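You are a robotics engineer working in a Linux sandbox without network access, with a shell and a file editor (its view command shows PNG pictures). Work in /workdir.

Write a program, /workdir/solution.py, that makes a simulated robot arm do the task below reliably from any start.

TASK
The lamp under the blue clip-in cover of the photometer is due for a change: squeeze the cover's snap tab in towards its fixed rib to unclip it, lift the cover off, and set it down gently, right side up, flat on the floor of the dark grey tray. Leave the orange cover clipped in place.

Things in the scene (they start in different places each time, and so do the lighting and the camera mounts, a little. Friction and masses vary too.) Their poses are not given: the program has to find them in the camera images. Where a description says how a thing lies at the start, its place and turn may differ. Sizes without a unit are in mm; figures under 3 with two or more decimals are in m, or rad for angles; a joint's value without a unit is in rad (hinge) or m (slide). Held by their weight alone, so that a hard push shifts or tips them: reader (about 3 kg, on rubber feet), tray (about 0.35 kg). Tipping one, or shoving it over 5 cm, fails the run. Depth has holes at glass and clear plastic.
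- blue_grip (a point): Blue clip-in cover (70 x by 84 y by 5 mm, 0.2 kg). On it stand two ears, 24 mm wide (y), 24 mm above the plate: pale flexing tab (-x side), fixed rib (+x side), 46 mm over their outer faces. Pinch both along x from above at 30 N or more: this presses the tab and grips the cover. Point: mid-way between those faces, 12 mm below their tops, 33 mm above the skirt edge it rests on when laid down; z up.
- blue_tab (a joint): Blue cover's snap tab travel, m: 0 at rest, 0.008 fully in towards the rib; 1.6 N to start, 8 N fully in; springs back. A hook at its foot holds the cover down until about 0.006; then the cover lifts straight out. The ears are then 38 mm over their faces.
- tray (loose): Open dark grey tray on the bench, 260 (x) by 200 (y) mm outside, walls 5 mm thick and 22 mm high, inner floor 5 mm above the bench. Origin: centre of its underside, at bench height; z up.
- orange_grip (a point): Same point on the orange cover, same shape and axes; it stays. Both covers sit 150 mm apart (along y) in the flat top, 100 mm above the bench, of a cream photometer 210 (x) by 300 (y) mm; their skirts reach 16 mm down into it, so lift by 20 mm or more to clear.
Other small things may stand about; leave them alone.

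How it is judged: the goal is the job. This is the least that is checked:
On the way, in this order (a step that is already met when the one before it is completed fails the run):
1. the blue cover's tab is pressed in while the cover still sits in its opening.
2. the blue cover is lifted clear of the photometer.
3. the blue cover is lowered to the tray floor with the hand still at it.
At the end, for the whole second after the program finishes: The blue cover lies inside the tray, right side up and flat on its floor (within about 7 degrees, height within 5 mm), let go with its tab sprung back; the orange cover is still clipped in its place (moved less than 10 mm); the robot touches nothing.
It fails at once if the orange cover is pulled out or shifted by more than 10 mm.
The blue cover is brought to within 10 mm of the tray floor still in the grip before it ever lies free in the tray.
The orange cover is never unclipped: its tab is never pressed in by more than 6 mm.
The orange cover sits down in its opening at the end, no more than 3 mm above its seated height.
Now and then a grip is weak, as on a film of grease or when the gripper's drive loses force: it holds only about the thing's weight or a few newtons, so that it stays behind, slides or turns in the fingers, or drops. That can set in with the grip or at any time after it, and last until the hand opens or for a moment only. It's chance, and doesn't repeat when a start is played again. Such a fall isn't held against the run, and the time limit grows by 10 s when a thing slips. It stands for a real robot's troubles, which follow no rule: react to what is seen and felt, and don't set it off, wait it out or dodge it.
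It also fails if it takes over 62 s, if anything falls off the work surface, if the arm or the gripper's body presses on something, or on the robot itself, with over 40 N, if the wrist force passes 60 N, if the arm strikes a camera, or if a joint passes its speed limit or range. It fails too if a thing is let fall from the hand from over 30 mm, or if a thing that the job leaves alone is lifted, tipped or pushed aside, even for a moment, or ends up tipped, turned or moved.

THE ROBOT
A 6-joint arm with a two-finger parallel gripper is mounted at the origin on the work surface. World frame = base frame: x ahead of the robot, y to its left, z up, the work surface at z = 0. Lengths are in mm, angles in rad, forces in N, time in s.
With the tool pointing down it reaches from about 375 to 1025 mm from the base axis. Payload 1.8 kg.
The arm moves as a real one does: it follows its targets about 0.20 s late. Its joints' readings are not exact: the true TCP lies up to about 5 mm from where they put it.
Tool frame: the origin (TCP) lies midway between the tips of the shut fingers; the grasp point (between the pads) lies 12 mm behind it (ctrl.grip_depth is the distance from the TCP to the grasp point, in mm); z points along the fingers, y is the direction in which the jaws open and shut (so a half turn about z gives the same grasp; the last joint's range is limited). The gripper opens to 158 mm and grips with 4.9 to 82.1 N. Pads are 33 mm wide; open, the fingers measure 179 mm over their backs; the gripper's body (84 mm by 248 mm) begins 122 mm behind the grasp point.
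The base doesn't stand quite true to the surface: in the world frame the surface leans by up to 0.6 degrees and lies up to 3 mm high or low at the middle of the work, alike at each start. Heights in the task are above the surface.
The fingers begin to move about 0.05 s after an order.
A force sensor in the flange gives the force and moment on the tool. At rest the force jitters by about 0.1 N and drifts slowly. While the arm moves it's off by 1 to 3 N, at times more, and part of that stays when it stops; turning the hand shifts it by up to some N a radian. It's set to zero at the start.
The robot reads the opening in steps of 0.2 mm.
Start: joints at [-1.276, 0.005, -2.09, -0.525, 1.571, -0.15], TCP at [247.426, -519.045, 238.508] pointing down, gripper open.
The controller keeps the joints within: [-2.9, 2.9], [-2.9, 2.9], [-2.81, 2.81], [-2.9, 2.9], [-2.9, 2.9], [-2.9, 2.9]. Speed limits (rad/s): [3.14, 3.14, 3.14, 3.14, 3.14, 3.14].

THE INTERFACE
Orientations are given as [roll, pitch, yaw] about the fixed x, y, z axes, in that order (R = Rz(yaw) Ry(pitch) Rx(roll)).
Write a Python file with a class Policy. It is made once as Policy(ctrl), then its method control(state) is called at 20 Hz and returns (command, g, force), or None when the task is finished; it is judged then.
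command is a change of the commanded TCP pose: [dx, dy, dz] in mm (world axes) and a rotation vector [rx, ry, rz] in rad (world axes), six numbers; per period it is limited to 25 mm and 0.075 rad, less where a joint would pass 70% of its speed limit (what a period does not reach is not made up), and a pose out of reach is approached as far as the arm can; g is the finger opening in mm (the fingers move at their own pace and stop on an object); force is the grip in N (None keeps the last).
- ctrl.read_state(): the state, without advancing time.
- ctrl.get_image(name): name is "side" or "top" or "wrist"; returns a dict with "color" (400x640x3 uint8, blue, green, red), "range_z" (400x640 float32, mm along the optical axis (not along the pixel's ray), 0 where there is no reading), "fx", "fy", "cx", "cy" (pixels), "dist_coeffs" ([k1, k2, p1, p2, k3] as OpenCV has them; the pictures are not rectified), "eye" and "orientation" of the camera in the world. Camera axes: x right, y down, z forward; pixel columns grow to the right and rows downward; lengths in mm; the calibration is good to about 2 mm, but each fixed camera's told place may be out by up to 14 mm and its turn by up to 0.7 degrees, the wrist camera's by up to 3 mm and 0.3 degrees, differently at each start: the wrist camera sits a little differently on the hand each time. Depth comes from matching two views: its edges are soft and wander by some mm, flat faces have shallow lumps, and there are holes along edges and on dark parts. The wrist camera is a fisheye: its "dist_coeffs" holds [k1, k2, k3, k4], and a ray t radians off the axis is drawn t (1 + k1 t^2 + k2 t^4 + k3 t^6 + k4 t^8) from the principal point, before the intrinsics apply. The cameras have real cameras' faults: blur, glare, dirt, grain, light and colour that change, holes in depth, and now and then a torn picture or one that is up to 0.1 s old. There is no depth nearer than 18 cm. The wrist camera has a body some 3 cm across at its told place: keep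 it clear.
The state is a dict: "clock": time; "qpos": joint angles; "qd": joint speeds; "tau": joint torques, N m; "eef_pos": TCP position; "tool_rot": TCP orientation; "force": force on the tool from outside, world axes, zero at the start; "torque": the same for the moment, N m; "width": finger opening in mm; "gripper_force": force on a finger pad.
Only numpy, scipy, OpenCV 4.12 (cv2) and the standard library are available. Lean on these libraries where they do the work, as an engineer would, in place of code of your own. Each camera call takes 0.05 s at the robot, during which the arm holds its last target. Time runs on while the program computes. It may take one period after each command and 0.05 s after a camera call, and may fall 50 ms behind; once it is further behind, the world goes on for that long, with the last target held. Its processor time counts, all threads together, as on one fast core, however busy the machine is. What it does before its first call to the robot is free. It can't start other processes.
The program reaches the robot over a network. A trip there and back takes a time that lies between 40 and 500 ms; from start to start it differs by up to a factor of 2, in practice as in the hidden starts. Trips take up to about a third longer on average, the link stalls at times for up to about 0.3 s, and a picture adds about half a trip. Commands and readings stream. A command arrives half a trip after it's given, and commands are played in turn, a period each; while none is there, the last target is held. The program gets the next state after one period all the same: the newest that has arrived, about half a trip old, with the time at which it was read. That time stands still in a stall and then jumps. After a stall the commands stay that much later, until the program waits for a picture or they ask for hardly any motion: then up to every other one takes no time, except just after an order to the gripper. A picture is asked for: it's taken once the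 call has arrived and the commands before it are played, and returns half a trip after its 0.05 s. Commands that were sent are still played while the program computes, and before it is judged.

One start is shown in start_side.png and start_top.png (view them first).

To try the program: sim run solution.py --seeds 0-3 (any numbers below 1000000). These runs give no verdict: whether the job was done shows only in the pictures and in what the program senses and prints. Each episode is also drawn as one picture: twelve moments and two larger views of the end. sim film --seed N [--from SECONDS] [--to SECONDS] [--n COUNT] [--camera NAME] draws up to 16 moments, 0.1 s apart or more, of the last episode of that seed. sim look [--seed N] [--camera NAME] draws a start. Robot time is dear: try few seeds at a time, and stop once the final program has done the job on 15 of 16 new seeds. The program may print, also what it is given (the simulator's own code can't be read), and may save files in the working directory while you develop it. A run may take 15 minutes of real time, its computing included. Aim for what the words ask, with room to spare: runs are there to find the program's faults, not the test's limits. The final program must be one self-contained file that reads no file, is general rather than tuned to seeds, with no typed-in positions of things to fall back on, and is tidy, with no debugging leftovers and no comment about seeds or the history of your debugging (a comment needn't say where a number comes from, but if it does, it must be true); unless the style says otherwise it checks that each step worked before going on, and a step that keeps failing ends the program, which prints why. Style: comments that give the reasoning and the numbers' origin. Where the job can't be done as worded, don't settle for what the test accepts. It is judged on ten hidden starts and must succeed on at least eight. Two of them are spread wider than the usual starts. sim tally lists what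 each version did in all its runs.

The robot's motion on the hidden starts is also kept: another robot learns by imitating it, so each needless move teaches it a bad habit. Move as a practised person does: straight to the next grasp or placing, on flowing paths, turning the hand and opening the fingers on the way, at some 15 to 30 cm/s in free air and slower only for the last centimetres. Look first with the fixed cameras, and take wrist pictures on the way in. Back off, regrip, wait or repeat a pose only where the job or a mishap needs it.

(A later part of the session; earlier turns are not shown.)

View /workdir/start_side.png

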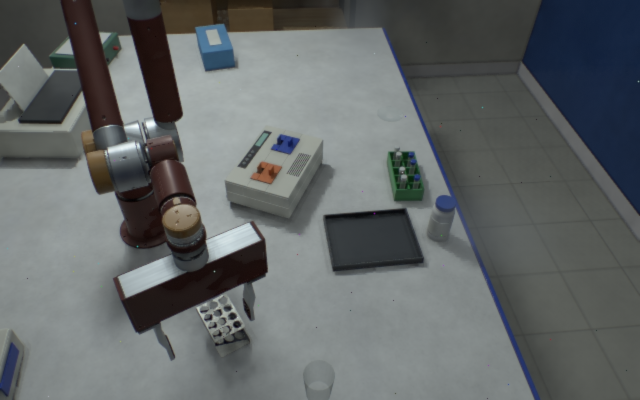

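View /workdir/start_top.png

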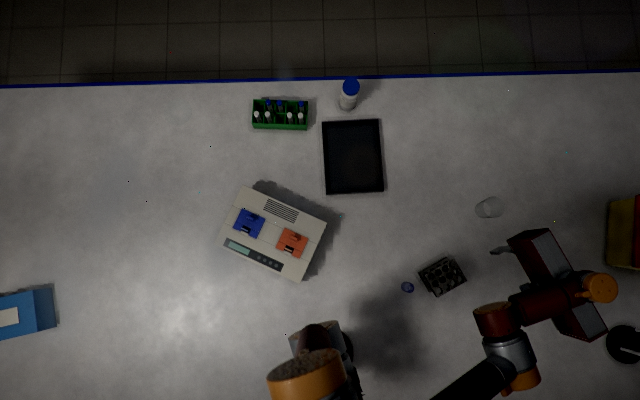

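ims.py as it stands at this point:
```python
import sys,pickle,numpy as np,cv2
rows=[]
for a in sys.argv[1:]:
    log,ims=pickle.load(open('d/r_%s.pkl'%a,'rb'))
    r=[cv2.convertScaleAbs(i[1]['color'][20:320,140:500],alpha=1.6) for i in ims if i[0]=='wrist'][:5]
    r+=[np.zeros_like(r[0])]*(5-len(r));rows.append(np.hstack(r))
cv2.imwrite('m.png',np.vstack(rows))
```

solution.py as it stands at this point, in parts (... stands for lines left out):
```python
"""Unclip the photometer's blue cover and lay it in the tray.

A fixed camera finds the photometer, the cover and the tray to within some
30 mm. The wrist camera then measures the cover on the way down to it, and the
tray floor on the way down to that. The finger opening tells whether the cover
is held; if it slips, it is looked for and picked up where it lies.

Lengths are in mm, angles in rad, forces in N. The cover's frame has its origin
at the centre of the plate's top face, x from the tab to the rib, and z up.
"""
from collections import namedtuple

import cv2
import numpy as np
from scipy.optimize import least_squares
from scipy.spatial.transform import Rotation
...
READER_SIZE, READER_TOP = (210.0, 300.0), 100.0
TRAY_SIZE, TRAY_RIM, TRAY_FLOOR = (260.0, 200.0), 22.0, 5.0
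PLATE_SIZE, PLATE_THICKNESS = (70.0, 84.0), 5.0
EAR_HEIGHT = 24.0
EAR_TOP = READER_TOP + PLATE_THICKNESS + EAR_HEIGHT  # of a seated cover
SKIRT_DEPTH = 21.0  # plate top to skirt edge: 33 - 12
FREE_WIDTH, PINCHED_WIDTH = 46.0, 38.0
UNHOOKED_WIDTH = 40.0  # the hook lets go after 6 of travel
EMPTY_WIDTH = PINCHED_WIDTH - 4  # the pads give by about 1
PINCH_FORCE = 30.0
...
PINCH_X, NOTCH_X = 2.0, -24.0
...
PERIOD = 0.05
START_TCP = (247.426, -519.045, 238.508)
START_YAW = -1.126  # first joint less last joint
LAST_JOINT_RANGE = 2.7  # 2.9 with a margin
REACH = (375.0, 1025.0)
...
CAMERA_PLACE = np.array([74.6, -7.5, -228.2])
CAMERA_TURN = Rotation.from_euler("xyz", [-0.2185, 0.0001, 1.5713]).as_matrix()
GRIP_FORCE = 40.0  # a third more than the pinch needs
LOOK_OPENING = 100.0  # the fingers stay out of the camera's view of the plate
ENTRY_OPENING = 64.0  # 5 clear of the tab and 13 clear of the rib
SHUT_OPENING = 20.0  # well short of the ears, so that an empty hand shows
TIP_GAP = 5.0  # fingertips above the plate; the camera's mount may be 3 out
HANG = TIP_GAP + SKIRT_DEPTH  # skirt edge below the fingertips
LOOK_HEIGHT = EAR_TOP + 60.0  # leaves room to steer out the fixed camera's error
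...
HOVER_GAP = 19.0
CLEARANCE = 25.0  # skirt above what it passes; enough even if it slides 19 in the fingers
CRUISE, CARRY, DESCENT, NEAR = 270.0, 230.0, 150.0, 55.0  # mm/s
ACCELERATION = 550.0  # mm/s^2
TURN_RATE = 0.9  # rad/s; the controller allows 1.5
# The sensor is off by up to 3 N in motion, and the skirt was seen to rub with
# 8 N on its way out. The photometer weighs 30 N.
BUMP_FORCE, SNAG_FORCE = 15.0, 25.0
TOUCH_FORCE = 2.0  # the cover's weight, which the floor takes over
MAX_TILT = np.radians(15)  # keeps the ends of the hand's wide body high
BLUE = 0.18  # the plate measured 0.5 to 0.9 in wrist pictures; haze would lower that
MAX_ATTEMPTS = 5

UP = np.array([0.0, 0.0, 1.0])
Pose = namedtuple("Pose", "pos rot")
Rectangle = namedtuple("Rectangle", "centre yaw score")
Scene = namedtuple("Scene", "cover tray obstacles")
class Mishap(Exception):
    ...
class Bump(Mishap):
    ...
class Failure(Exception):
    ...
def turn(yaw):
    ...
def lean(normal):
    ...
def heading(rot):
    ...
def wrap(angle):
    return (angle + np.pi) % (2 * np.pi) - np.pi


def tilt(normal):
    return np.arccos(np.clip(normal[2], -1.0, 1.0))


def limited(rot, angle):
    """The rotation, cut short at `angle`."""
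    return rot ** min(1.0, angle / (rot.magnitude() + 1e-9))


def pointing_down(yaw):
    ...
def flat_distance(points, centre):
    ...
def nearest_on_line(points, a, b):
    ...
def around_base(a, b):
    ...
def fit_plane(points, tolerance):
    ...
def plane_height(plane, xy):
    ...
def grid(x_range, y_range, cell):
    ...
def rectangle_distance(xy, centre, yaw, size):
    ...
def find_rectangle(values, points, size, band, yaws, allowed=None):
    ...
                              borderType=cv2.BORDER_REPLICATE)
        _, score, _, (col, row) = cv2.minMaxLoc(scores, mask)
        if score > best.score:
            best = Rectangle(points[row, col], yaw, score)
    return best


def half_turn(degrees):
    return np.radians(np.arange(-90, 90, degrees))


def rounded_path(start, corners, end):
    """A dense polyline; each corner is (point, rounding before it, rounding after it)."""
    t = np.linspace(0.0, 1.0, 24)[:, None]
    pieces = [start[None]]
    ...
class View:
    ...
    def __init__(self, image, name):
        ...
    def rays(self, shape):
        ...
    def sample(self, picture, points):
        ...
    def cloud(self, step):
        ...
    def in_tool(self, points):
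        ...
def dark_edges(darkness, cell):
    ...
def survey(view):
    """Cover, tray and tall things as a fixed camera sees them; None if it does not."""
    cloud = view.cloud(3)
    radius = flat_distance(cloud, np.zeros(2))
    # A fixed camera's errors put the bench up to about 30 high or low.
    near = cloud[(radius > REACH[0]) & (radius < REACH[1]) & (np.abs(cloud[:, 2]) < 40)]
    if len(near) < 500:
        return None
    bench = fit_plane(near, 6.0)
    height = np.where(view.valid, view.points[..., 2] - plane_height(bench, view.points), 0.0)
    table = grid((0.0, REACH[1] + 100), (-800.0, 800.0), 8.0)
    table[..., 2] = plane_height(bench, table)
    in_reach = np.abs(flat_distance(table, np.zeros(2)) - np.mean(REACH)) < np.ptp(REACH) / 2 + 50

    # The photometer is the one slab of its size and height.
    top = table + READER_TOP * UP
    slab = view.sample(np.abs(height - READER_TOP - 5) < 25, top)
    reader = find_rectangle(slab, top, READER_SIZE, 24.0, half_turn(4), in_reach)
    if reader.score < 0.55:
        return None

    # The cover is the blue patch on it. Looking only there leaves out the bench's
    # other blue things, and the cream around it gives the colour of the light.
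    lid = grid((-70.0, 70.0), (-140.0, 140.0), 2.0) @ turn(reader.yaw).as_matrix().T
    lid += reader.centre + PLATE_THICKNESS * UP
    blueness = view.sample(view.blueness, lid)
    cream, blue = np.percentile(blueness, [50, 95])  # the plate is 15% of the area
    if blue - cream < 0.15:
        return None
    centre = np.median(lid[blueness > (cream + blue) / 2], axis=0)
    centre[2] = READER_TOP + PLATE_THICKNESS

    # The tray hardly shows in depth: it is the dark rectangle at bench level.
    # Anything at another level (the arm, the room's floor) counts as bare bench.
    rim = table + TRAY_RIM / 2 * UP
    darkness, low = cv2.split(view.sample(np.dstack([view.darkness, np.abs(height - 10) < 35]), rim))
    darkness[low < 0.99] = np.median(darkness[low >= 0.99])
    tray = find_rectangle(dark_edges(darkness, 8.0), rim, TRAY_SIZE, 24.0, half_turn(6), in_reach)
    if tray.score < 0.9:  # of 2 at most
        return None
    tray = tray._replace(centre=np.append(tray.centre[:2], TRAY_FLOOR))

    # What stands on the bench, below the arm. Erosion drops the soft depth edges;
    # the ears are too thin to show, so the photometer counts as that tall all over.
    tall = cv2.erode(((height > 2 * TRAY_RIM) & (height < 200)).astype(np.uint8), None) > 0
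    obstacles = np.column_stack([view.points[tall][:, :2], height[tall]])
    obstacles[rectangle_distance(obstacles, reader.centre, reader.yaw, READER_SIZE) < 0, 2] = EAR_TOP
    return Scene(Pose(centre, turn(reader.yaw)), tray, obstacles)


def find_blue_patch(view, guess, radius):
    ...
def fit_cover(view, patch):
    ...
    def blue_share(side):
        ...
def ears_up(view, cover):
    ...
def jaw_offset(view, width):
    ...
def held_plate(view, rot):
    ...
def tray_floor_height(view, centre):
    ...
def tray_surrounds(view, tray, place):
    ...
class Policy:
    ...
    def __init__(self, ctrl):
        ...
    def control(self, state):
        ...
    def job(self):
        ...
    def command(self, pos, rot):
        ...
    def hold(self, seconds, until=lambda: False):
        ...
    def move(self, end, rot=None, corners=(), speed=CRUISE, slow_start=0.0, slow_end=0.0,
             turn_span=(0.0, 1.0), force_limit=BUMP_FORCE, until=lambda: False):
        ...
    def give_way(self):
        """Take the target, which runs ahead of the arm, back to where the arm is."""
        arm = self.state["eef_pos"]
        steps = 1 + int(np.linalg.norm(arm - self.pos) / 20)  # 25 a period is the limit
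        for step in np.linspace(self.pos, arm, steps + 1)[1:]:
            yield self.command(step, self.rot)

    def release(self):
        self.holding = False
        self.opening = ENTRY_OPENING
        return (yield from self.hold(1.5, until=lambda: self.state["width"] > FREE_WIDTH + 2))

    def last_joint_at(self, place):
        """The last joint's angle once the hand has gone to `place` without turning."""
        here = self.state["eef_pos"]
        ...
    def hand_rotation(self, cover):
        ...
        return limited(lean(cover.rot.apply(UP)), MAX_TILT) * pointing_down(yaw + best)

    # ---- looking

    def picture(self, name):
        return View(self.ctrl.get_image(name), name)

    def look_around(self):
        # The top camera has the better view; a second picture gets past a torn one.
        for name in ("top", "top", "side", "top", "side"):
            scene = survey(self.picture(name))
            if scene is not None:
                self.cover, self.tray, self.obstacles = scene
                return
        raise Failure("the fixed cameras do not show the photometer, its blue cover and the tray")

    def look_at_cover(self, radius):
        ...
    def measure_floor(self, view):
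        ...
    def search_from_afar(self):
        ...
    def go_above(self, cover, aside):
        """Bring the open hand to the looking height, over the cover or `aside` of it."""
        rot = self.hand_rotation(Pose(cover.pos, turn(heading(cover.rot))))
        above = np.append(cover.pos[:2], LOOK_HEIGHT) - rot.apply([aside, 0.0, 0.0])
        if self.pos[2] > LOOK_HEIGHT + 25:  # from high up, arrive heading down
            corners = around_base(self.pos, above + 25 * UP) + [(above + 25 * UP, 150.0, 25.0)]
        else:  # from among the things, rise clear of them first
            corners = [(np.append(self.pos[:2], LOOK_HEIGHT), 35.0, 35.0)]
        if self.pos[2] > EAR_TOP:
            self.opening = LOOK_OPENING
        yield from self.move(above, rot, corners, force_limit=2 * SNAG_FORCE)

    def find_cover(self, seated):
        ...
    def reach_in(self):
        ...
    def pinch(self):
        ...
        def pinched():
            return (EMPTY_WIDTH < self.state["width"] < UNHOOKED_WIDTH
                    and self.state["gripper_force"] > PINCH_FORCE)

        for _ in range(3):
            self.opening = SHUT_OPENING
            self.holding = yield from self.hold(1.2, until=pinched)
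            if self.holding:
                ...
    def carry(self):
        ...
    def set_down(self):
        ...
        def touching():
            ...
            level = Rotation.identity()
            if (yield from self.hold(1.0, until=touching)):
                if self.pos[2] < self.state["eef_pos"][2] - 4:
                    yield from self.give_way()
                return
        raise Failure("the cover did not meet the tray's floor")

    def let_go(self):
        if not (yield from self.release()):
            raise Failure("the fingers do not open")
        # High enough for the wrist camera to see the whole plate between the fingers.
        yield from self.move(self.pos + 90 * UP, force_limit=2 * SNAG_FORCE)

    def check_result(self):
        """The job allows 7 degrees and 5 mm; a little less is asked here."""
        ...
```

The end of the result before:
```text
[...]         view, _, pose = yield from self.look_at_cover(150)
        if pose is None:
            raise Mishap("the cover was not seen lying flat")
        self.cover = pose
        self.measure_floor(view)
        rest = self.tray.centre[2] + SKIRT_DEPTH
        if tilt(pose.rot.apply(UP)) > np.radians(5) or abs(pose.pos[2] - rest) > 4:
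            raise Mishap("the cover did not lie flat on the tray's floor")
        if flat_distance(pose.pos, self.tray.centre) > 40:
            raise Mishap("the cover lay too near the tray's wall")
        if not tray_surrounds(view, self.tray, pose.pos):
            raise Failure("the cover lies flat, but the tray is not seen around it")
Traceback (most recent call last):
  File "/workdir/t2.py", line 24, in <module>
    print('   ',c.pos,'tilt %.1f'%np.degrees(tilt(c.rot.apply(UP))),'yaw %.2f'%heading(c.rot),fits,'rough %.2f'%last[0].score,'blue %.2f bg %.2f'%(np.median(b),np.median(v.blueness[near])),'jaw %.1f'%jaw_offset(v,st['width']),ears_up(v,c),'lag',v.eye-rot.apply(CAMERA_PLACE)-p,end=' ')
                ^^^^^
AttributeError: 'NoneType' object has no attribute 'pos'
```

```bash
cd /workdir; python3 - <<'E'
s=open('solution.py').read()
def rep(a,b,n=1):
    global s
    assert s.count(a)==n,(s.count(a),a)
    s=s.replace(a,b)
rep('''        return View(self.ctrl.get_image(name), name)
''','''        view = View(self.ctrl.get_image(name), name)
        self.state = self.ctrl.read_state()  # some tenths of a second have passed
        return view
''')
rep('''            self.holding = yield from self.hold(1.2, until=pinched)
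''','''            yield from self.hold(1.5, until=lambda: self.state["width"] < FREE_WIDTH + 2)
            # From the ears on, a sound pinch takes about 0.1 s; the rest allows for a stall.
            self.holding = yield from self.hold(0.5, until=pinched)
''')
rep('force_limit=2 * SNAG_FORCE','force_limit=HARD_FORCE',2)
rep('''BUMP_FORCE, SNAG_FORCE = 15.0, 25.0
''','''BUMP_FORCE, SNAG_FORCE = 15.0, 25.0
HARD_FORCE = 35.0  # for moves that may start in contact; the arm may press with 40
''')
rep('''    def release(self):
''','''    def release(self):
        """Open the fingers; returns whether they have come off the ears."""
''')
rep('''    def look_around(self):
        # The top''','''    def look_around(self):
        """Find everything with a fixed camera, before the arm gets in its way."""
        # The top''')
rep('''    def let_go(self):
''','''    def let_go(self):
        """Open, so that the tab springs back, and rise straight off the ears."""
''')
rep('''def half_turn(degrees):
''','''def half_turn(degrees):
    """Every yaw that a rectangle can have, in steps of so many degrees."""
''')
rep('''def limited(''','''def limited(''')
rep("if reader.score < 0.55:","if reader.score < 0.55:  # of 1 at most; soft depth edges leave about 0.8")
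rep("if tray.score < 0.9:  # of 2 at most","if tray.score < 0.9:  # trays measured 1.2 to 1.7, other things up to 0.8")
open('solution.py','w').write(s)
E
sed -n 165,425p solution.py
for c in "12 31" "60 32" "250 6"; do set -- $c; (cat solution.py devtail.py droptail.py; echo "DROP_AT=$1") > drop.py; echo "== $1"; sim run drop.py --seeds $2 | grep -v "run$"; done;  (cat solution.py devtail.py weaktail.py; echo "WEAK_FROM=0") > weak.py; sim run weak.py --seeds 33
```

```text
def grid(x_range, y_range, cell):
    """Points of the plane z = 0; rows run along y and columns along x."""
    x, y = np.meshgrid(np.arange(*x_range, cell), np.arange(*y_range, cell))
    return np.stack([x, y, np.zeros_like(x)], -1)


def rectangle_distance(xy, centre, yaw, size):
    """How far the points lie outside a rectangle's outline (negative inside)."""
    c, s = np.cos(yaw), np.sin(yaw)
    local = (xy[..., :2] - centre[:2]) @ np.array([[c, -s], [s, c]])
    return (np.abs(local) - np.divide(size, 2)).max(-1)


def find_rectangle(values, points, size, band, yaws, allowed=None):
    """The rectangle of a given size whose inner band most outscores its outer band."""
    cell = np.linalg.norm(points[0, 1] - points[0, 0])
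    half = np.ceil((np.hypot(*size) / 2 + band) / cell) * cell
    offsets = grid((-half, half + cell / 2), (-half, half + cell / 2), cell)
    mask = None if allowed is None else allowed.astype(np.uint8)
    best = Rectangle(None, 0.0, -np.inf)
    for yaw in yaws:
        d = rectangle_distance(offsets, np.zeros(2), yaw, size)
        inner, outer = (d < 0) & (d > -band), (d > 0) & (d < band)
        kernel = (inner / inner.sum() - outer / outer.sum()).astype(np.float32)
        scores = cv2.filter2D(values.astype(np.float32), -1, kernel,
                              borderType=cv2.BORDER_REPLICATE)
        _, score, _, (col, row) = cv2.minMaxLoc(scores, mask)
        if score > best.score:
            best = Rectangle(points[row, col], yaw, score)
    return best


def half_turn(degrees):
    """Every yaw that a rectangle can have, in steps of so many degrees."""
    return np.radians(np.arange(-90, 90, degrees))


def rounded_path(start, corners, end):
    """A dense polyline; each corner is (point, rounding before it, rounding after it)."""
    t = np.linspace(0.0, 1.0, 24)[:, None]
    pieces = [start[None]]
    for (corner, before, after), target in zip(corners, [c[0] for c in corners[1:]] + [end]):
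        back, ahead = pieces[-1][-1] - corner, target - corner
        a = corner + back * min(1.0, before / (np.linalg.norm(back) + 1e-9))
        b = corner + ahead * min(1.0, after / (np.linalg.norm(ahead) + 1e-9))
        pieces.append((1 - t) ** 2 * a + 2 * t * (1 - t) * corner + t ** 2 * b)
    return np.vstack(pieces + [end[None]])


# -------------------------------------------------------------- perception

class View:
    """One picture, with its depth as points in the world."""

    ray_tables = {}  # per camera: each pixel's ray, scaled to unit depth

    def __init__(self, image, name):
        self.fisheye = name == "wrist"
        self.K = np.array([[image["fx"], 0, image["cx"]], [0, image["fy"], image["cy"]], [0, 0, 1]])
        self.dist = np.asarray(image["dist_coeffs"], float)
        self.eye = np.asarray(image["eye"], float)
        self.R = Rotation.from_euler("xyz", image["orientation"]).as_matrix()
        depth = image["range_z"]
        if name not in self.ray_tables:
            self.ray_tables[name] = self.rays(depth.shape)
        self.valid = depth > 0
        self.points = (self.ray_tables[name] * depth[..., None]) @ self.R.T + self.eye
        # Blue against the other channels as a ratio, so that shade changes it
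        # little; the 8 keeps the grain of dark parts from counting as colour.
        color = cv2.GaussianBlur(image["color"] + np.float32(8), (3, 3), 0.7)
        # Most of every picture is grey bench, which gives the colour of the light.
        grey = color[::8, ::8][self.valid[::8, ::8]]
        blue, green, red = cv2.split(color / np.median(grey, axis=0) if len(grey) else color)
        self.blueness = np.log(blue / np.maximum(green, red))
        self.darkness = -np.log((blue + green + red) / 3)

    def rays(self, shape):
        pixels = grid((0.0, shape[1]), (0.0, shape[0]), 1.0)[..., :2].reshape(-1, 1, 2)
        undistort = cv2.fisheye.undistortPoints if self.fisheye else cv2.undistortPoints
        xy = undistort(np.ascontiguousarray(pixels), self.K, self.dist).reshape(*shape, 2)
        return np.dstack([xy, np.ones(shape)])

    def sample(self, picture, points):
        """What `picture`, of one or more channels, shows at a grid of world points."""
        local = ((points - self.eye) @ self.R).reshape(-1, 1, 3)
        project = cv2.fisheye.projectPoints if self.fisheye else cv2.projectPoints
        uv = project(local, np.zeros(3), np.zeros(3), self.K, self.dist)[0]
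        uv = uv.reshape(*points.shape[:2], 2).astype(np.float32)
        return cv2.remap(picture.astype(np.float32), uv, None, cv2.INTER_LINEAR)

    def cloud(self, step):
        return self.points[::step, ::step][self.valid[::step, ::step]]

    def in_tool(self, points):
        """World points of a wrist picture, in the tool frame."""
        return (points - self.eye) @ (self.R @ CAMERA_TURN.T) + CAMERA_PLACE


def dark_edges(darkness, cell):
    """+1 on the dark side of an edge and -1 on its light side, however strong it is.

    Thus a whole but faint outline (a tray with glare on it) outscores a part of
    a strong one (a black rack), and soft shadows count for little.
    """
    return np.clip((darkness - cv2.GaussianBlur(darkness, None, 16.0 / cell)) / 0.08, -1.0, 1.0)


def survey(view):
    """Cover, tray and tall things as a fixed camera sees them; None if it does not."""
    cloud = view.cloud(3)
    radius = flat_distance(cloud, np.zeros(2))
    # A fixed camera's errors put the bench up to about 30 high or low.
    near = cloud[(radius > REACH[0]) & (radius < REACH[1]) & (np.abs(cloud[:, 2]) < 40)]
    if len(near) < 500:
        return None
    bench = fit_plane(near, 6.0)
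    height = np.where(view.valid, view.points[..., 2] - plane_height(bench, view.points), 0.0)
    table = grid((0.0, REACH[1] + 100), (-800.0, 800.0), 8.0)
    table[..., 2] = plane_height(bench, table)
    in_reach = np.abs(flat_distance(table, np.zeros(2)) - np.mean(REACH)) < np.ptp(REACH) / 2 + 50

    # The photometer is the one slab of its size and height.
    top = table + READER_TOP * UP
    slab = view.sample(np.abs(height - READER_TOP - 5) < 25, top)
    reader = find_rectangle(slab, top, READER_SIZE, 24.0, half_turn(4), in_reach)
    if reader.score < 0.55:  # of 1 at most; soft depth edges leave about 0.8
        return None

    # The cover is the blue patch on it. Looking only there leaves out the bench's
    # other blue things, and the cream around it gives the colour of the light.
    lid = grid((-70.0, 70.0), (-140.0, 140.0), 2.0) @ turn(reader.yaw).as_matrix().T
    lid += reader.centre + PLATE_THICKNESS * UP
    blueness = view.sample(view.blueness, lid)
    cream, blue = np.percentile(blueness, [50, 95])  # the plate is 15% of the area
    if blue - cream < 0.15:
        return None
    centre = np.median(lid[blueness > (cream + blue) / 2], axis=0)
    centre[2] = READER_TOP + PLATE_THICKNESS

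    # The tray hardly shows in depth: it is the dark rectangle at bench level.
    # Anything at another level (the arm, the room's floor) counts as bare bench.
    rim = table + TRAY_RIM / 2 * UP
    darkness, low = cv2.split(view.sample(np.dstack([view.darkness, np.abs(height - 10) < 35]), rim))
    darkness[low < 0.99] = np.median(darkness[low >= 0.99])
    tray = find_rectangle(dark_edges(darkness, 8.0), rim, TRAY_SIZE, 24.0, half_turn(6), in_reach)
    if tray.score < 0.9:  # trays measured 1.2 to 1.7, other things up to 0.8
        return None
    tray = tray._replace(centre=np.append(tray.centre[:2], TRAY_FLOOR))

    # What stands on the bench, below the arm. Erosion drops the soft depth edges;
    # the ears are too thin to show, so the photometer counts as that tall all over.
    tall = cv2.erode(((height > 2 * TRAY_RIM) & (height < 200)).astype(np.uint8), None) > 0
    obstacles = np.column_stack([view.points[tall][:, :2], height[tall]])
    obstacles[rectangle_distance(obstacles, reader.centre, reader.yaw, READER_SIZE) < 0, 2] = EAR_TOP
    return Scene(Pose(centre, turn(reader.yaw)), tray, obstacles)


def find_blue_patch(view, guess, radius):
    """Points of the cover-sized blue patch nearest to `guess`; None if there is none."""
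    near = view.valid & (flat_distance(view.points, guess) < radius + 100)
    if near.sum() < 200:
        return None
    mask = (view.blueness > np.median(view.blueness[near]) + BLUE) & near
    # Closing joins up a patch that holes in the depth have cut in pieces.
    joined = cv2.morphologyEx(mask.astype(np.uint8), cv2.MORPH_CLOSE, np.ones((5, 5)))
    _, labels, stats, _ = cv2.connectedComponentsWithStats(joined)
    best, best_distance = None, radius
    for label in 1 + np.flatnonzero(stats[1:, cv2.CC_STAT_AREA] > 120):
        points = view.points[(labels == label) & mask]
        centre = np.median(points, axis=0)
        points = points[np.linalg.norm(points - centre, axis=1) < 100]
        if len(points) < 100:
            continue
        # An even patch is sqrt(12) standard deviations long. Bottle caps are
        # shorter than the plate, the bench's blue edge is narrower.
        spans = np.sqrt(12 * np.linalg.eigvalsh(np.cov(points.T)).clip(0))
        distance = flat_distance(centre, guess)
        if 60 < spans[2] < 115 and spans[1] > 25 and distance < best_distance:
            best, best_distance = points, distance
    return best


def fit_cover(view, patch):
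    """The cover's pose from its blue patch in a wrist picture; None if it does not fit."""
    origin, normal = fit_plane(patch, 2.0)
    frame = lean(normal)
    flat = grid((-90.0, 90.0), (-90.0, 90.0), 1.0)
    blueness = view.sample(view.blueness, flat @ frame.as_matrix().T + origin)
    inner = flat_distance(flat, np.zeros(2)) < 25
    around, blue = np.percentile(blueness, 40), np.percentile(blueness[inner], 60)
    mask = (blueness > (around + blue) / 2).astype(np.uint8)
    rough = find_rectangle(mask[::3, ::3], flat[::3, ::3], PLATE_SIZE, 12.0, half_turn(8))

    # Fit the outline. The robust loss ignores the notch and any part that a finger
    # hides; the fourth unknown takes up the even shrinking that blur causes.
    edge = flat[cv2.morphologyEx(mask, cv2.MORPH_GRADIENT, np.ones((3, 3))) > 0]
    edge = edge[np.abs(rectangle_distance(edge, rough.centre, rough.yaw, PLATE_SIZE)) < 7]
    if rough.score < 0.5 or len(edge) < 200:
        return None
    fit = least_squares(lambda q: rectangle_distance(edge, q, q[2], PLATE_SIZE) - q[3],
                        [*rough.centre[:2], rough.yaw, 0.0], loss="cauchy",
                        x_scale=[1, 1, 0.03, 1], ftol=1e-4)
    # The outline is 280 long without the notch and the edge is 2 cells thick; a torn
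    # picture or a cover seen from its side matches much less of it.
    if (np.abs(fit.fun) < 1.5).sum() < 340 or abs(fit.x[3]) > 2.5:
        return None
    centre, yaw = np.append(fit.x[:2], 0.0), fit.x[2]

    def blue_share(side):
        spot = centre + turn(yaw).apply([side * NOTCH_X, 0.0, 0.0])
        return mask[rectangle_distance(flat, spot, yaw, (20.0, 26.0)) < 0].mean()

    if blue_share(1) > blue_share(-1):  # the notch, and so the tab, is at the other end
        yaw += np.pi
    return Pose(origin + frame.apply(centre), frame * turn(yaw))


def ears_up(view, cover):
    """Whether what stands on the plate is the ears, and not the skirt around its rim."""
    blue = view.valid & (view.blueness > BLUE) & (flat_distance(view.points, cover.pos) < 60)
    local = cover.rot.inv().apply(view.points[blue] - cover.pos)
    raised = local[(local[:, 2] > 10) & (local[:, 2] < EAR_HEIGHT + 4)]
    return len(raised) > 10 and np.mean(np.abs(raised[:, 1]) < 17) > 0.75


def jaw_offset(view, width):
    """Where along the jaw axis the wrist camera sees the middle of the fingers.

    It should be at zero, so this is the camera's mounting error in the one
    direction in which the pinch has no play.
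    """
    local = view.in_tool(view.cloud(1))
    pads = local[(np.abs(local[:, 0]) < 22) & (local[:, 2] > -40) & (local[:, 2] < -8)]
    middles = []
    for side in (1, -1):  # a finger is about 10 thick
        y = pads[np.abs(side * pads[:, 1] - width / 2 - 4) < 12, 1]
        if len(y) < 40:
            return 0.0
        middles.append(np.mean(np.percentile(y, [10, 90])))
    return np.clip(np.mean(middles), -4.0, 4.0)


def held_plate(view, rot):
    """The held plate as a plane relative to the TCP, for a hand at `rot`; None if not seen."""
    blue = view.in_tool(view.points[view.valid & (view.blueness > BLUE)]) @ rot.as_matrix().T
    blue = blue[(flat_distance(blue, np.zeros(2)) < 60) & (blue[:, 2] > -TIP_GAP - EAR_HEIGHT - 5)]
    return fit_plane(blue, 2.0) if len(blue) > 500 else None


def tray_floor_height(view, centre):
    """Height of the tray's floor at `centre`; None if too little of it shows.

    Where the dark floor gives no depth, the bench around the tray serves.
    """
    cloud = view.cloud(2)
    cloud = cloud[np.abs(cloud[:, 2] - centre[2]) < 14]
    distance = flat_distance(cloud, centre)
    floor, bench = cloud[distance < 80], cloud[(distance > 180) & (distance < 300)]
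    if len(floor) > 200:
        return np.median(floor[:, 2])
    if len(bench) > 200:
== 12
seed 31: ran (9.52 s, 0.13 s of it while the program computed)
  peaks (forces smoothed over 0.04 s; joint_speed as a share of its limit): {'wrist_N': 6.89, 'joint_speed': 0.34}
  printed:
    forced drop 4.9333 [ 441.81314051 -303.78590822  122.45563817]
    At 5.5 s the cover slipped out of the fingers.
    Stopped: the cover has fallen over, and its ears cannot be pinched from above.
    log 215724851 cpu [0.28, 0.11, 0.13, 0.09]
seed 31 drawn, picture: /workdir/pics/film_41_31.png
== 60
seed 32: ran (9.07 s, 0.1 s of it while the program computed)
  peaks (forces smoothed over 0.04 s; joint_speed as a share of its limit): {'wrist_N': 6.03, 'joint_speed': 0.27}
  printed:
    forced drop 5.7917 [ 536.28071505 -118.26353736  168.0862084 ]
    At 6.3 s the cover slipped out of the fingers.
    Stopped: the cover has fallen over, and its ears cannot be pinched from above.
    log 215741349 cpu [0.24, 0.13, 0.07]
seed 32 drawn, picture: /workdir/pics/film_42_32.png
== 250
seed 6: ran (17.21 s, 0.12 s of it while the program computed)
  peaks (forces smoothed over 0.04 s; joint_speed as a share of its limit): {'wrist_N': 6.6, 'joint_speed': 0.22}
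  printed:
    forced drop 7.8083 [671.87823357 -96.07559906 115.7943202 ]
    At 8.4 s the cover slipped out of the fingers.
    Done: the blue cover lies flat in the tray.
    log 215755244 cpu [0.28, 0.12, 0.03, 0.1, 0.08]
seed 6 drawn, picture: /workdir/pics/film_43_6.png
seed 33: ran (13.55 s, 0.25 s of it while the program computed)
  peaks (forces smoothed over 0.04 s; joint_speed as a share of its limit): {'wrist_N': 8.31, 'joint_speed': 0.25}
  printed:
    weak 4.6917
    At 5.6 s the pinch was too weak.
    Done: the blue cover lies flat in the tray.
    log 215775890 cpu [0.29, 0.13, 0.09]
seed 33 drawn, picture: /workdir/pics/film_44_33.png
1 run
```

```bash
cd /workdir; python3 ims.py 215724851 215741349; sim film --seed 31 --from 4.8 --to 6.4 --n 12 --camera side
```

View /workdir/m.png

```text
picture: /workdir/pics/part_0_31.png
```

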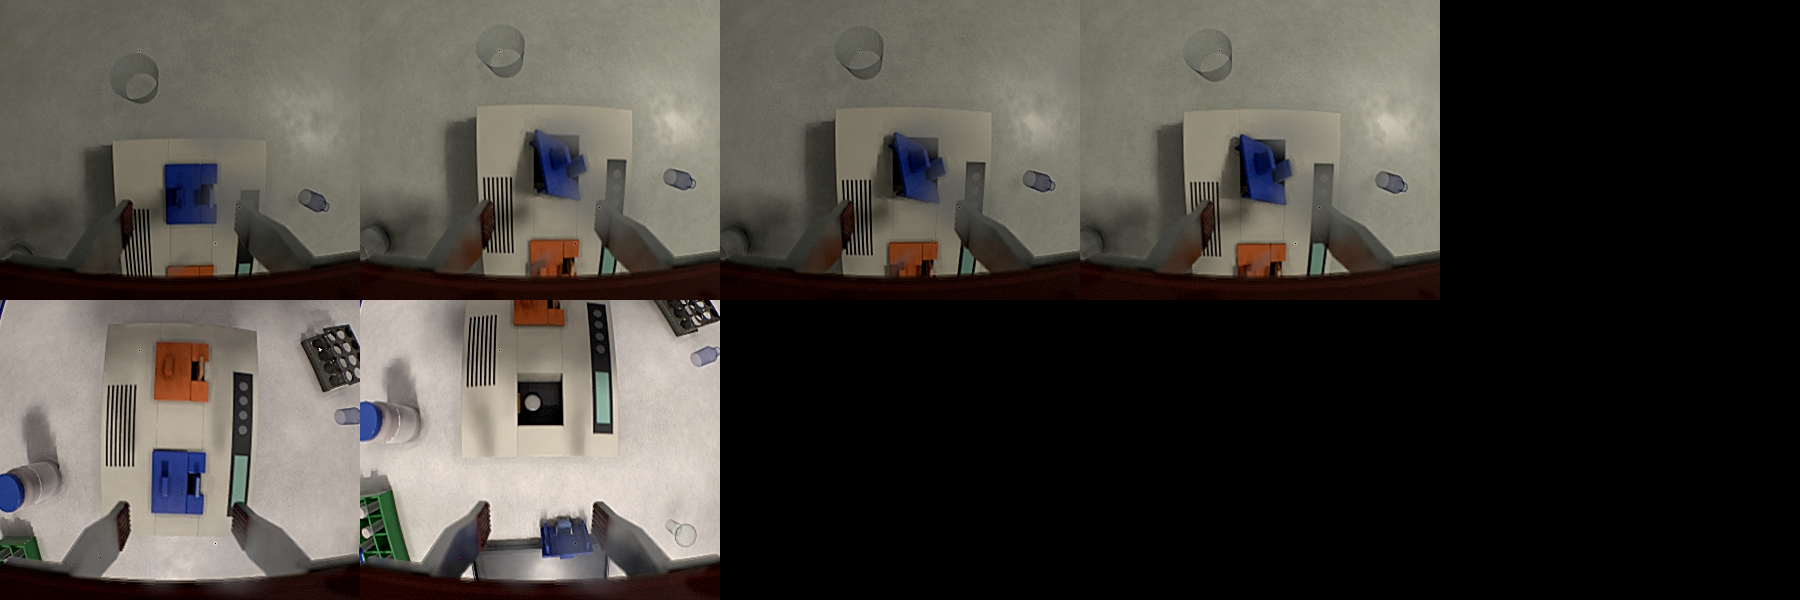

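```bash
cd /workdir; python3 - <<'E'
s=open('solution.py').read()
def rep(a,b,n=1):
    global s
    assert s.count(a)==n,(s.count(a),a)
    s=s.replace(a,b)
rep('''        # Blue against the other channels as a ratio, so that shade changes it
        # little; the 8 keeps the grain of dark parts from counting as colour.
''','''        # Adding 8 keeps the grain of dark parts from counting as colour.
''')
rep('''        self.blueness = np.log''','''        # Ratios, so that shade changes colours and edges little.
        self.blueness = np.log''')
rep('''other blue things, and the cream around it gives the colour of the light.''','''other blue things, and the cream around it is what to compare with.''')
rep('''is held; if it slips, it is looked for and picked up where it lies.
''','''is held; if it slips, it is looked for and picked up where it lies, provided
that its ears still point upwards.
''')
open('solution.py','w').write(s)
E
sim run solution.py --seeds 1000-1007 | grep -v -E "drawn|printed"
```

```text
seed 1000: ran (12.23 s, 0.31 s of it while the program computed)
  peaks (forces smoothed over 0.04 s; joint_speed as a share of its limit): {'wrist_N': 7.56, 'joint_speed': 0.39}
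    Done: the blue cover lies flat in the tray.
seed 1001: ran (14.84 s, 0.12 s of it while the program computed)
  peaks (forces smoothed over 0.04 s; joint_speed as a share of its limit): {'wrist_N': 8.45, 'joint_speed': 0.25}
    Done: the blue cover lies flat in the tray.
seed 1002: ran (12.06 s, 0.12 s of it while the program computed)
  peaks (forces smoothed over 0.04 s; joint_speed as a share of its limit): {'wrist_N': 6.78, 'joint_speed': 0.28}
    Done: the blue cover lies flat in the tray.
seed 1003: ran (13.77 s, 0.26 s of it while the program computed)
  peaks (forces smoothed over 0.04 s; joint_speed as a share of its limit): {'wrist_N': 5.88, 'joint_speed': 0.29}
    Done: the blue cover lies flat in the tray.
seed 1004: ran (13.43 s, 0.1 s of it while the program computed)
  peaks (forces smoothed over 0.04 s; joint_speed as a share of its limit): {'wrist_N': 6.47, 'joint_speed': 0.35}
    Done: the blue cover lies flat in the tray.
seed 1005: ran (14.01 s, 0.18 s of it while the program computed)
  peaks (forces smoothed over 0.04 s; joint_speed as a share of its limit): {'wrist_N': 6.87, 'joint_speed': 0.3}
    Done: the blue cover lies flat in the tray.
seed 1006: ran (11.95 s, 0.1 s of it while the program computed)
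  peaks (forces smoothed over 0.04 s; joint_speed as a share of its limit): {'wrist_N': 6.7, 'joint_speed': 0.37}
    Done: the blue cover lies flat in the tray.
seed 1007: ran (13.02 s, 0.2 s of it while the program computed)
  peaks (forces smoothed over 0.04 s; joint_speed as a share of its limit): {'wrist_N': 8.04, 'joint_speed': 0.18}
    Done: the blue cover lies flat in the tray.
8 run
```

```bash
cd /workdir; sim run solution.py --seeds 1008-1015 | grep -v -E "drawn|printed"; sim tally | tail -25; python3 - <<'E'
import cv2,glob,numpy as np
I=[]
for s in range(1000,1016):
    a=cv2.imread(glob.glob(f'/workdir/pics/film_*_{s}.png')[0])[675:]
    I.append(np.hstack([a[130:300,200:400].repeat(2,0).repeat(2,1)[20:320,50:350],a[60:360,720:1050]]))
I+=[I[0]*0]*2
cv2.imwrite('/workdir/m.png',np.vstack([np.hstack(I[k:k+3]) for k in range(0,18,3)]))
E
```

View /workdir/m.png

```text
seed 1008: ran (12.08 s, 0.19 s of it while the program computed)
  peaks (forces smoothed over 0.04 s; joint_speed as a share of its limit): {'wrist_N': 7.3, 'joint_speed': 0.26}
    Done: the blue cover lies flat in the tray.
seed 1009: ran (12.71 s, 0.12 s of it while the program computed)
  peaks (forces smoothed over 0.04 s; joint_speed as a share of its limit): {'wrist_N': 5.92, 'joint_speed': 0.23}
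    Done: the blue cover lies flat in the tray.
seed 1010: ran (12.02 s, 0.22 s of it while the program computed)
  peaks (forces smoothed over 0.04 s; joint_speed as a share of its limit): {'wrist_N': 7.38, 'joint_speed': 0.32}
    Done: the blue cover lies flat in the tray.
seed 1011: ran (13.32 s, 0.21 s of it while the program computed)
  peaks (forces smoothed over 0.04 s; joint_speed as a share of its limit): {'wrist_N': 6.96, 'joint_speed': 0.35}
    Done: the blue cover lies flat in the tray.
seed 1012: ran (14.62 s, 0.29 s of it while the program computed)
  peaks (forces smoothed over 0.04 s; joint_speed as a share of its limit): {'wrist_N': 5.63, 'joint_speed': 0.22}
    Done: the blue cover lies flat in the tray.
seed 1013: ran (14.29 s, 0.22 s of it while the program computed)
  peaks (forces smoothed over 0.04 s; joint_speed as a share of its limit): {'wrist_N': 7.07, 'joint_speed': 0.26}
    Done: the blue cover lies flat in the tray.
seed 1014: ran (12.94 s, 0.28 s of it while the program computed)
  peaks (forces smoothed over 0.04 s; joint_speed as a share of its limit): {'wrist_N': 7.36, 'joint_speed': 0.18}
    Done: the blue cover lies flat in the tray.
seed 1015: ran (12.0 s, 0.31 s of it while the program computed)
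  peaks (forces smoothed over 0.04 s; joint_speed as a share of its limit): {'wrist_N': 7.41, 'joint_speed': 0.3}
    Done: the blue cover lies flat in the tray.
8 run
versions 1-8: 23 runs
version 9, drop160.py: 1 runs, on seeds 7; peak wrist force 6 N, highest fall 116 mm, largest shift of a thing to be left alone 0 mm
version 10, drop230.py: 1 runs, on seeds 8; peak wrist force 6 N, highest fall 114 mm, largest shift of a thing to be left alone 0 mm
version 11, dev.py: 8 runs, on seeds 10-17; peak wrist force 7 N, highest fall 0 mm, largest shift of a thing to be left alone 0 mm
version 12, dev.py: 4 runs, on seeds 211,213,224,228; peak wrist force 7 N, highest fall 0 mm, largest shift of a thing to be left alone 0 mm
version 13, weak.py: 1 runs, on seeds 222; peak wrist force 7 N, highest fall 0 mm, largest shift of a thing to be left alone 0 mm
version 14, weak.py: 1 runs, on seeds 223; peak wrist force 8 N, highest fall 0 mm, largest shift of a thing to be left alone 0 mm
version 15, weak.py: 1 runs, on seeds 208; peak wrist force 8 N, highest fall 0 mm, largest shift of a thing to be left alone 0 mm
version 16, drop.py: 1 runs, on seeds 31; peak wrist force 7 N, highest fall 20 mm, largest shift of a thing to be left alone 0 mm
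version 17, drop.py: 1 runs, on seeds 32; peak wrist force 6 N, highest fall 58 mm, largest shift of a thing to be left alone 0 mm
version 18, drop.py: 1 runs, on seeds 6; peak wrist force 7 N, highest fall 27 mm, largest shift of a thing to be left alone 0 mm
version 19, weak.py: 1 runs, on seeds 33; peak wrist force 8 N, highest fall 0 mm, largest shift of a thing to be left alone 0 mm
version 20, solution.py as it stands: 16 runs, on seeds 1000-1015; peak wrist force 8 N, highest fall 0 mm, largest shift of a thing to be left alone 0 mm
```

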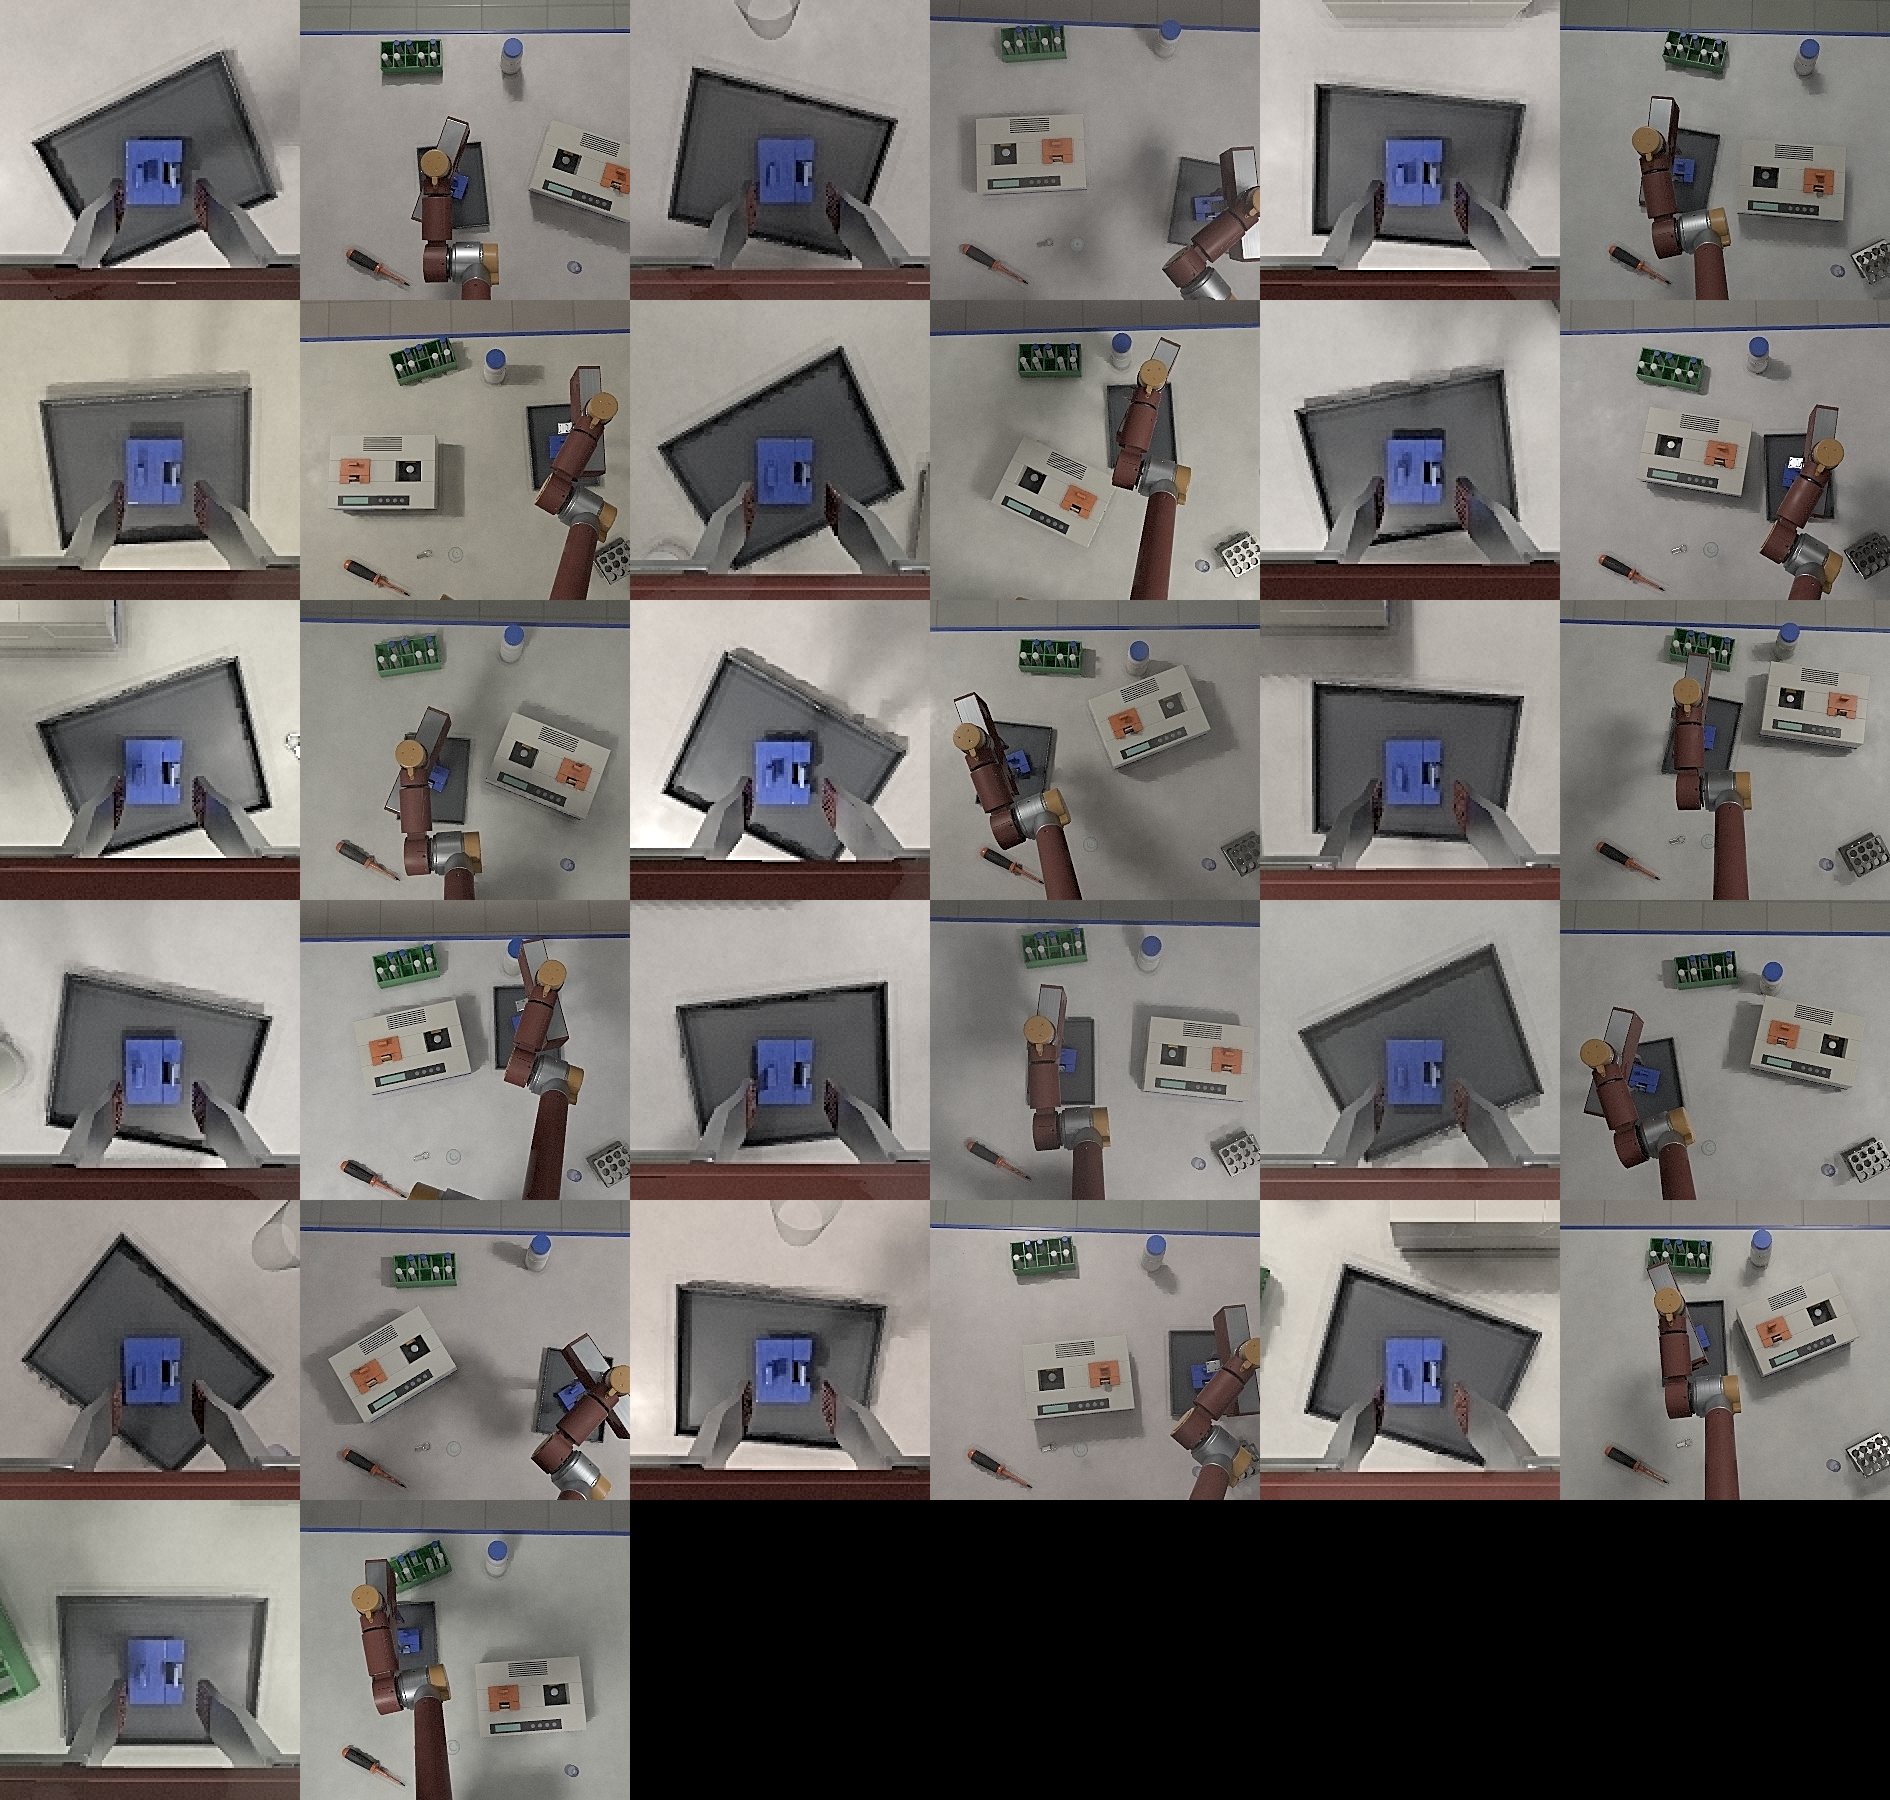

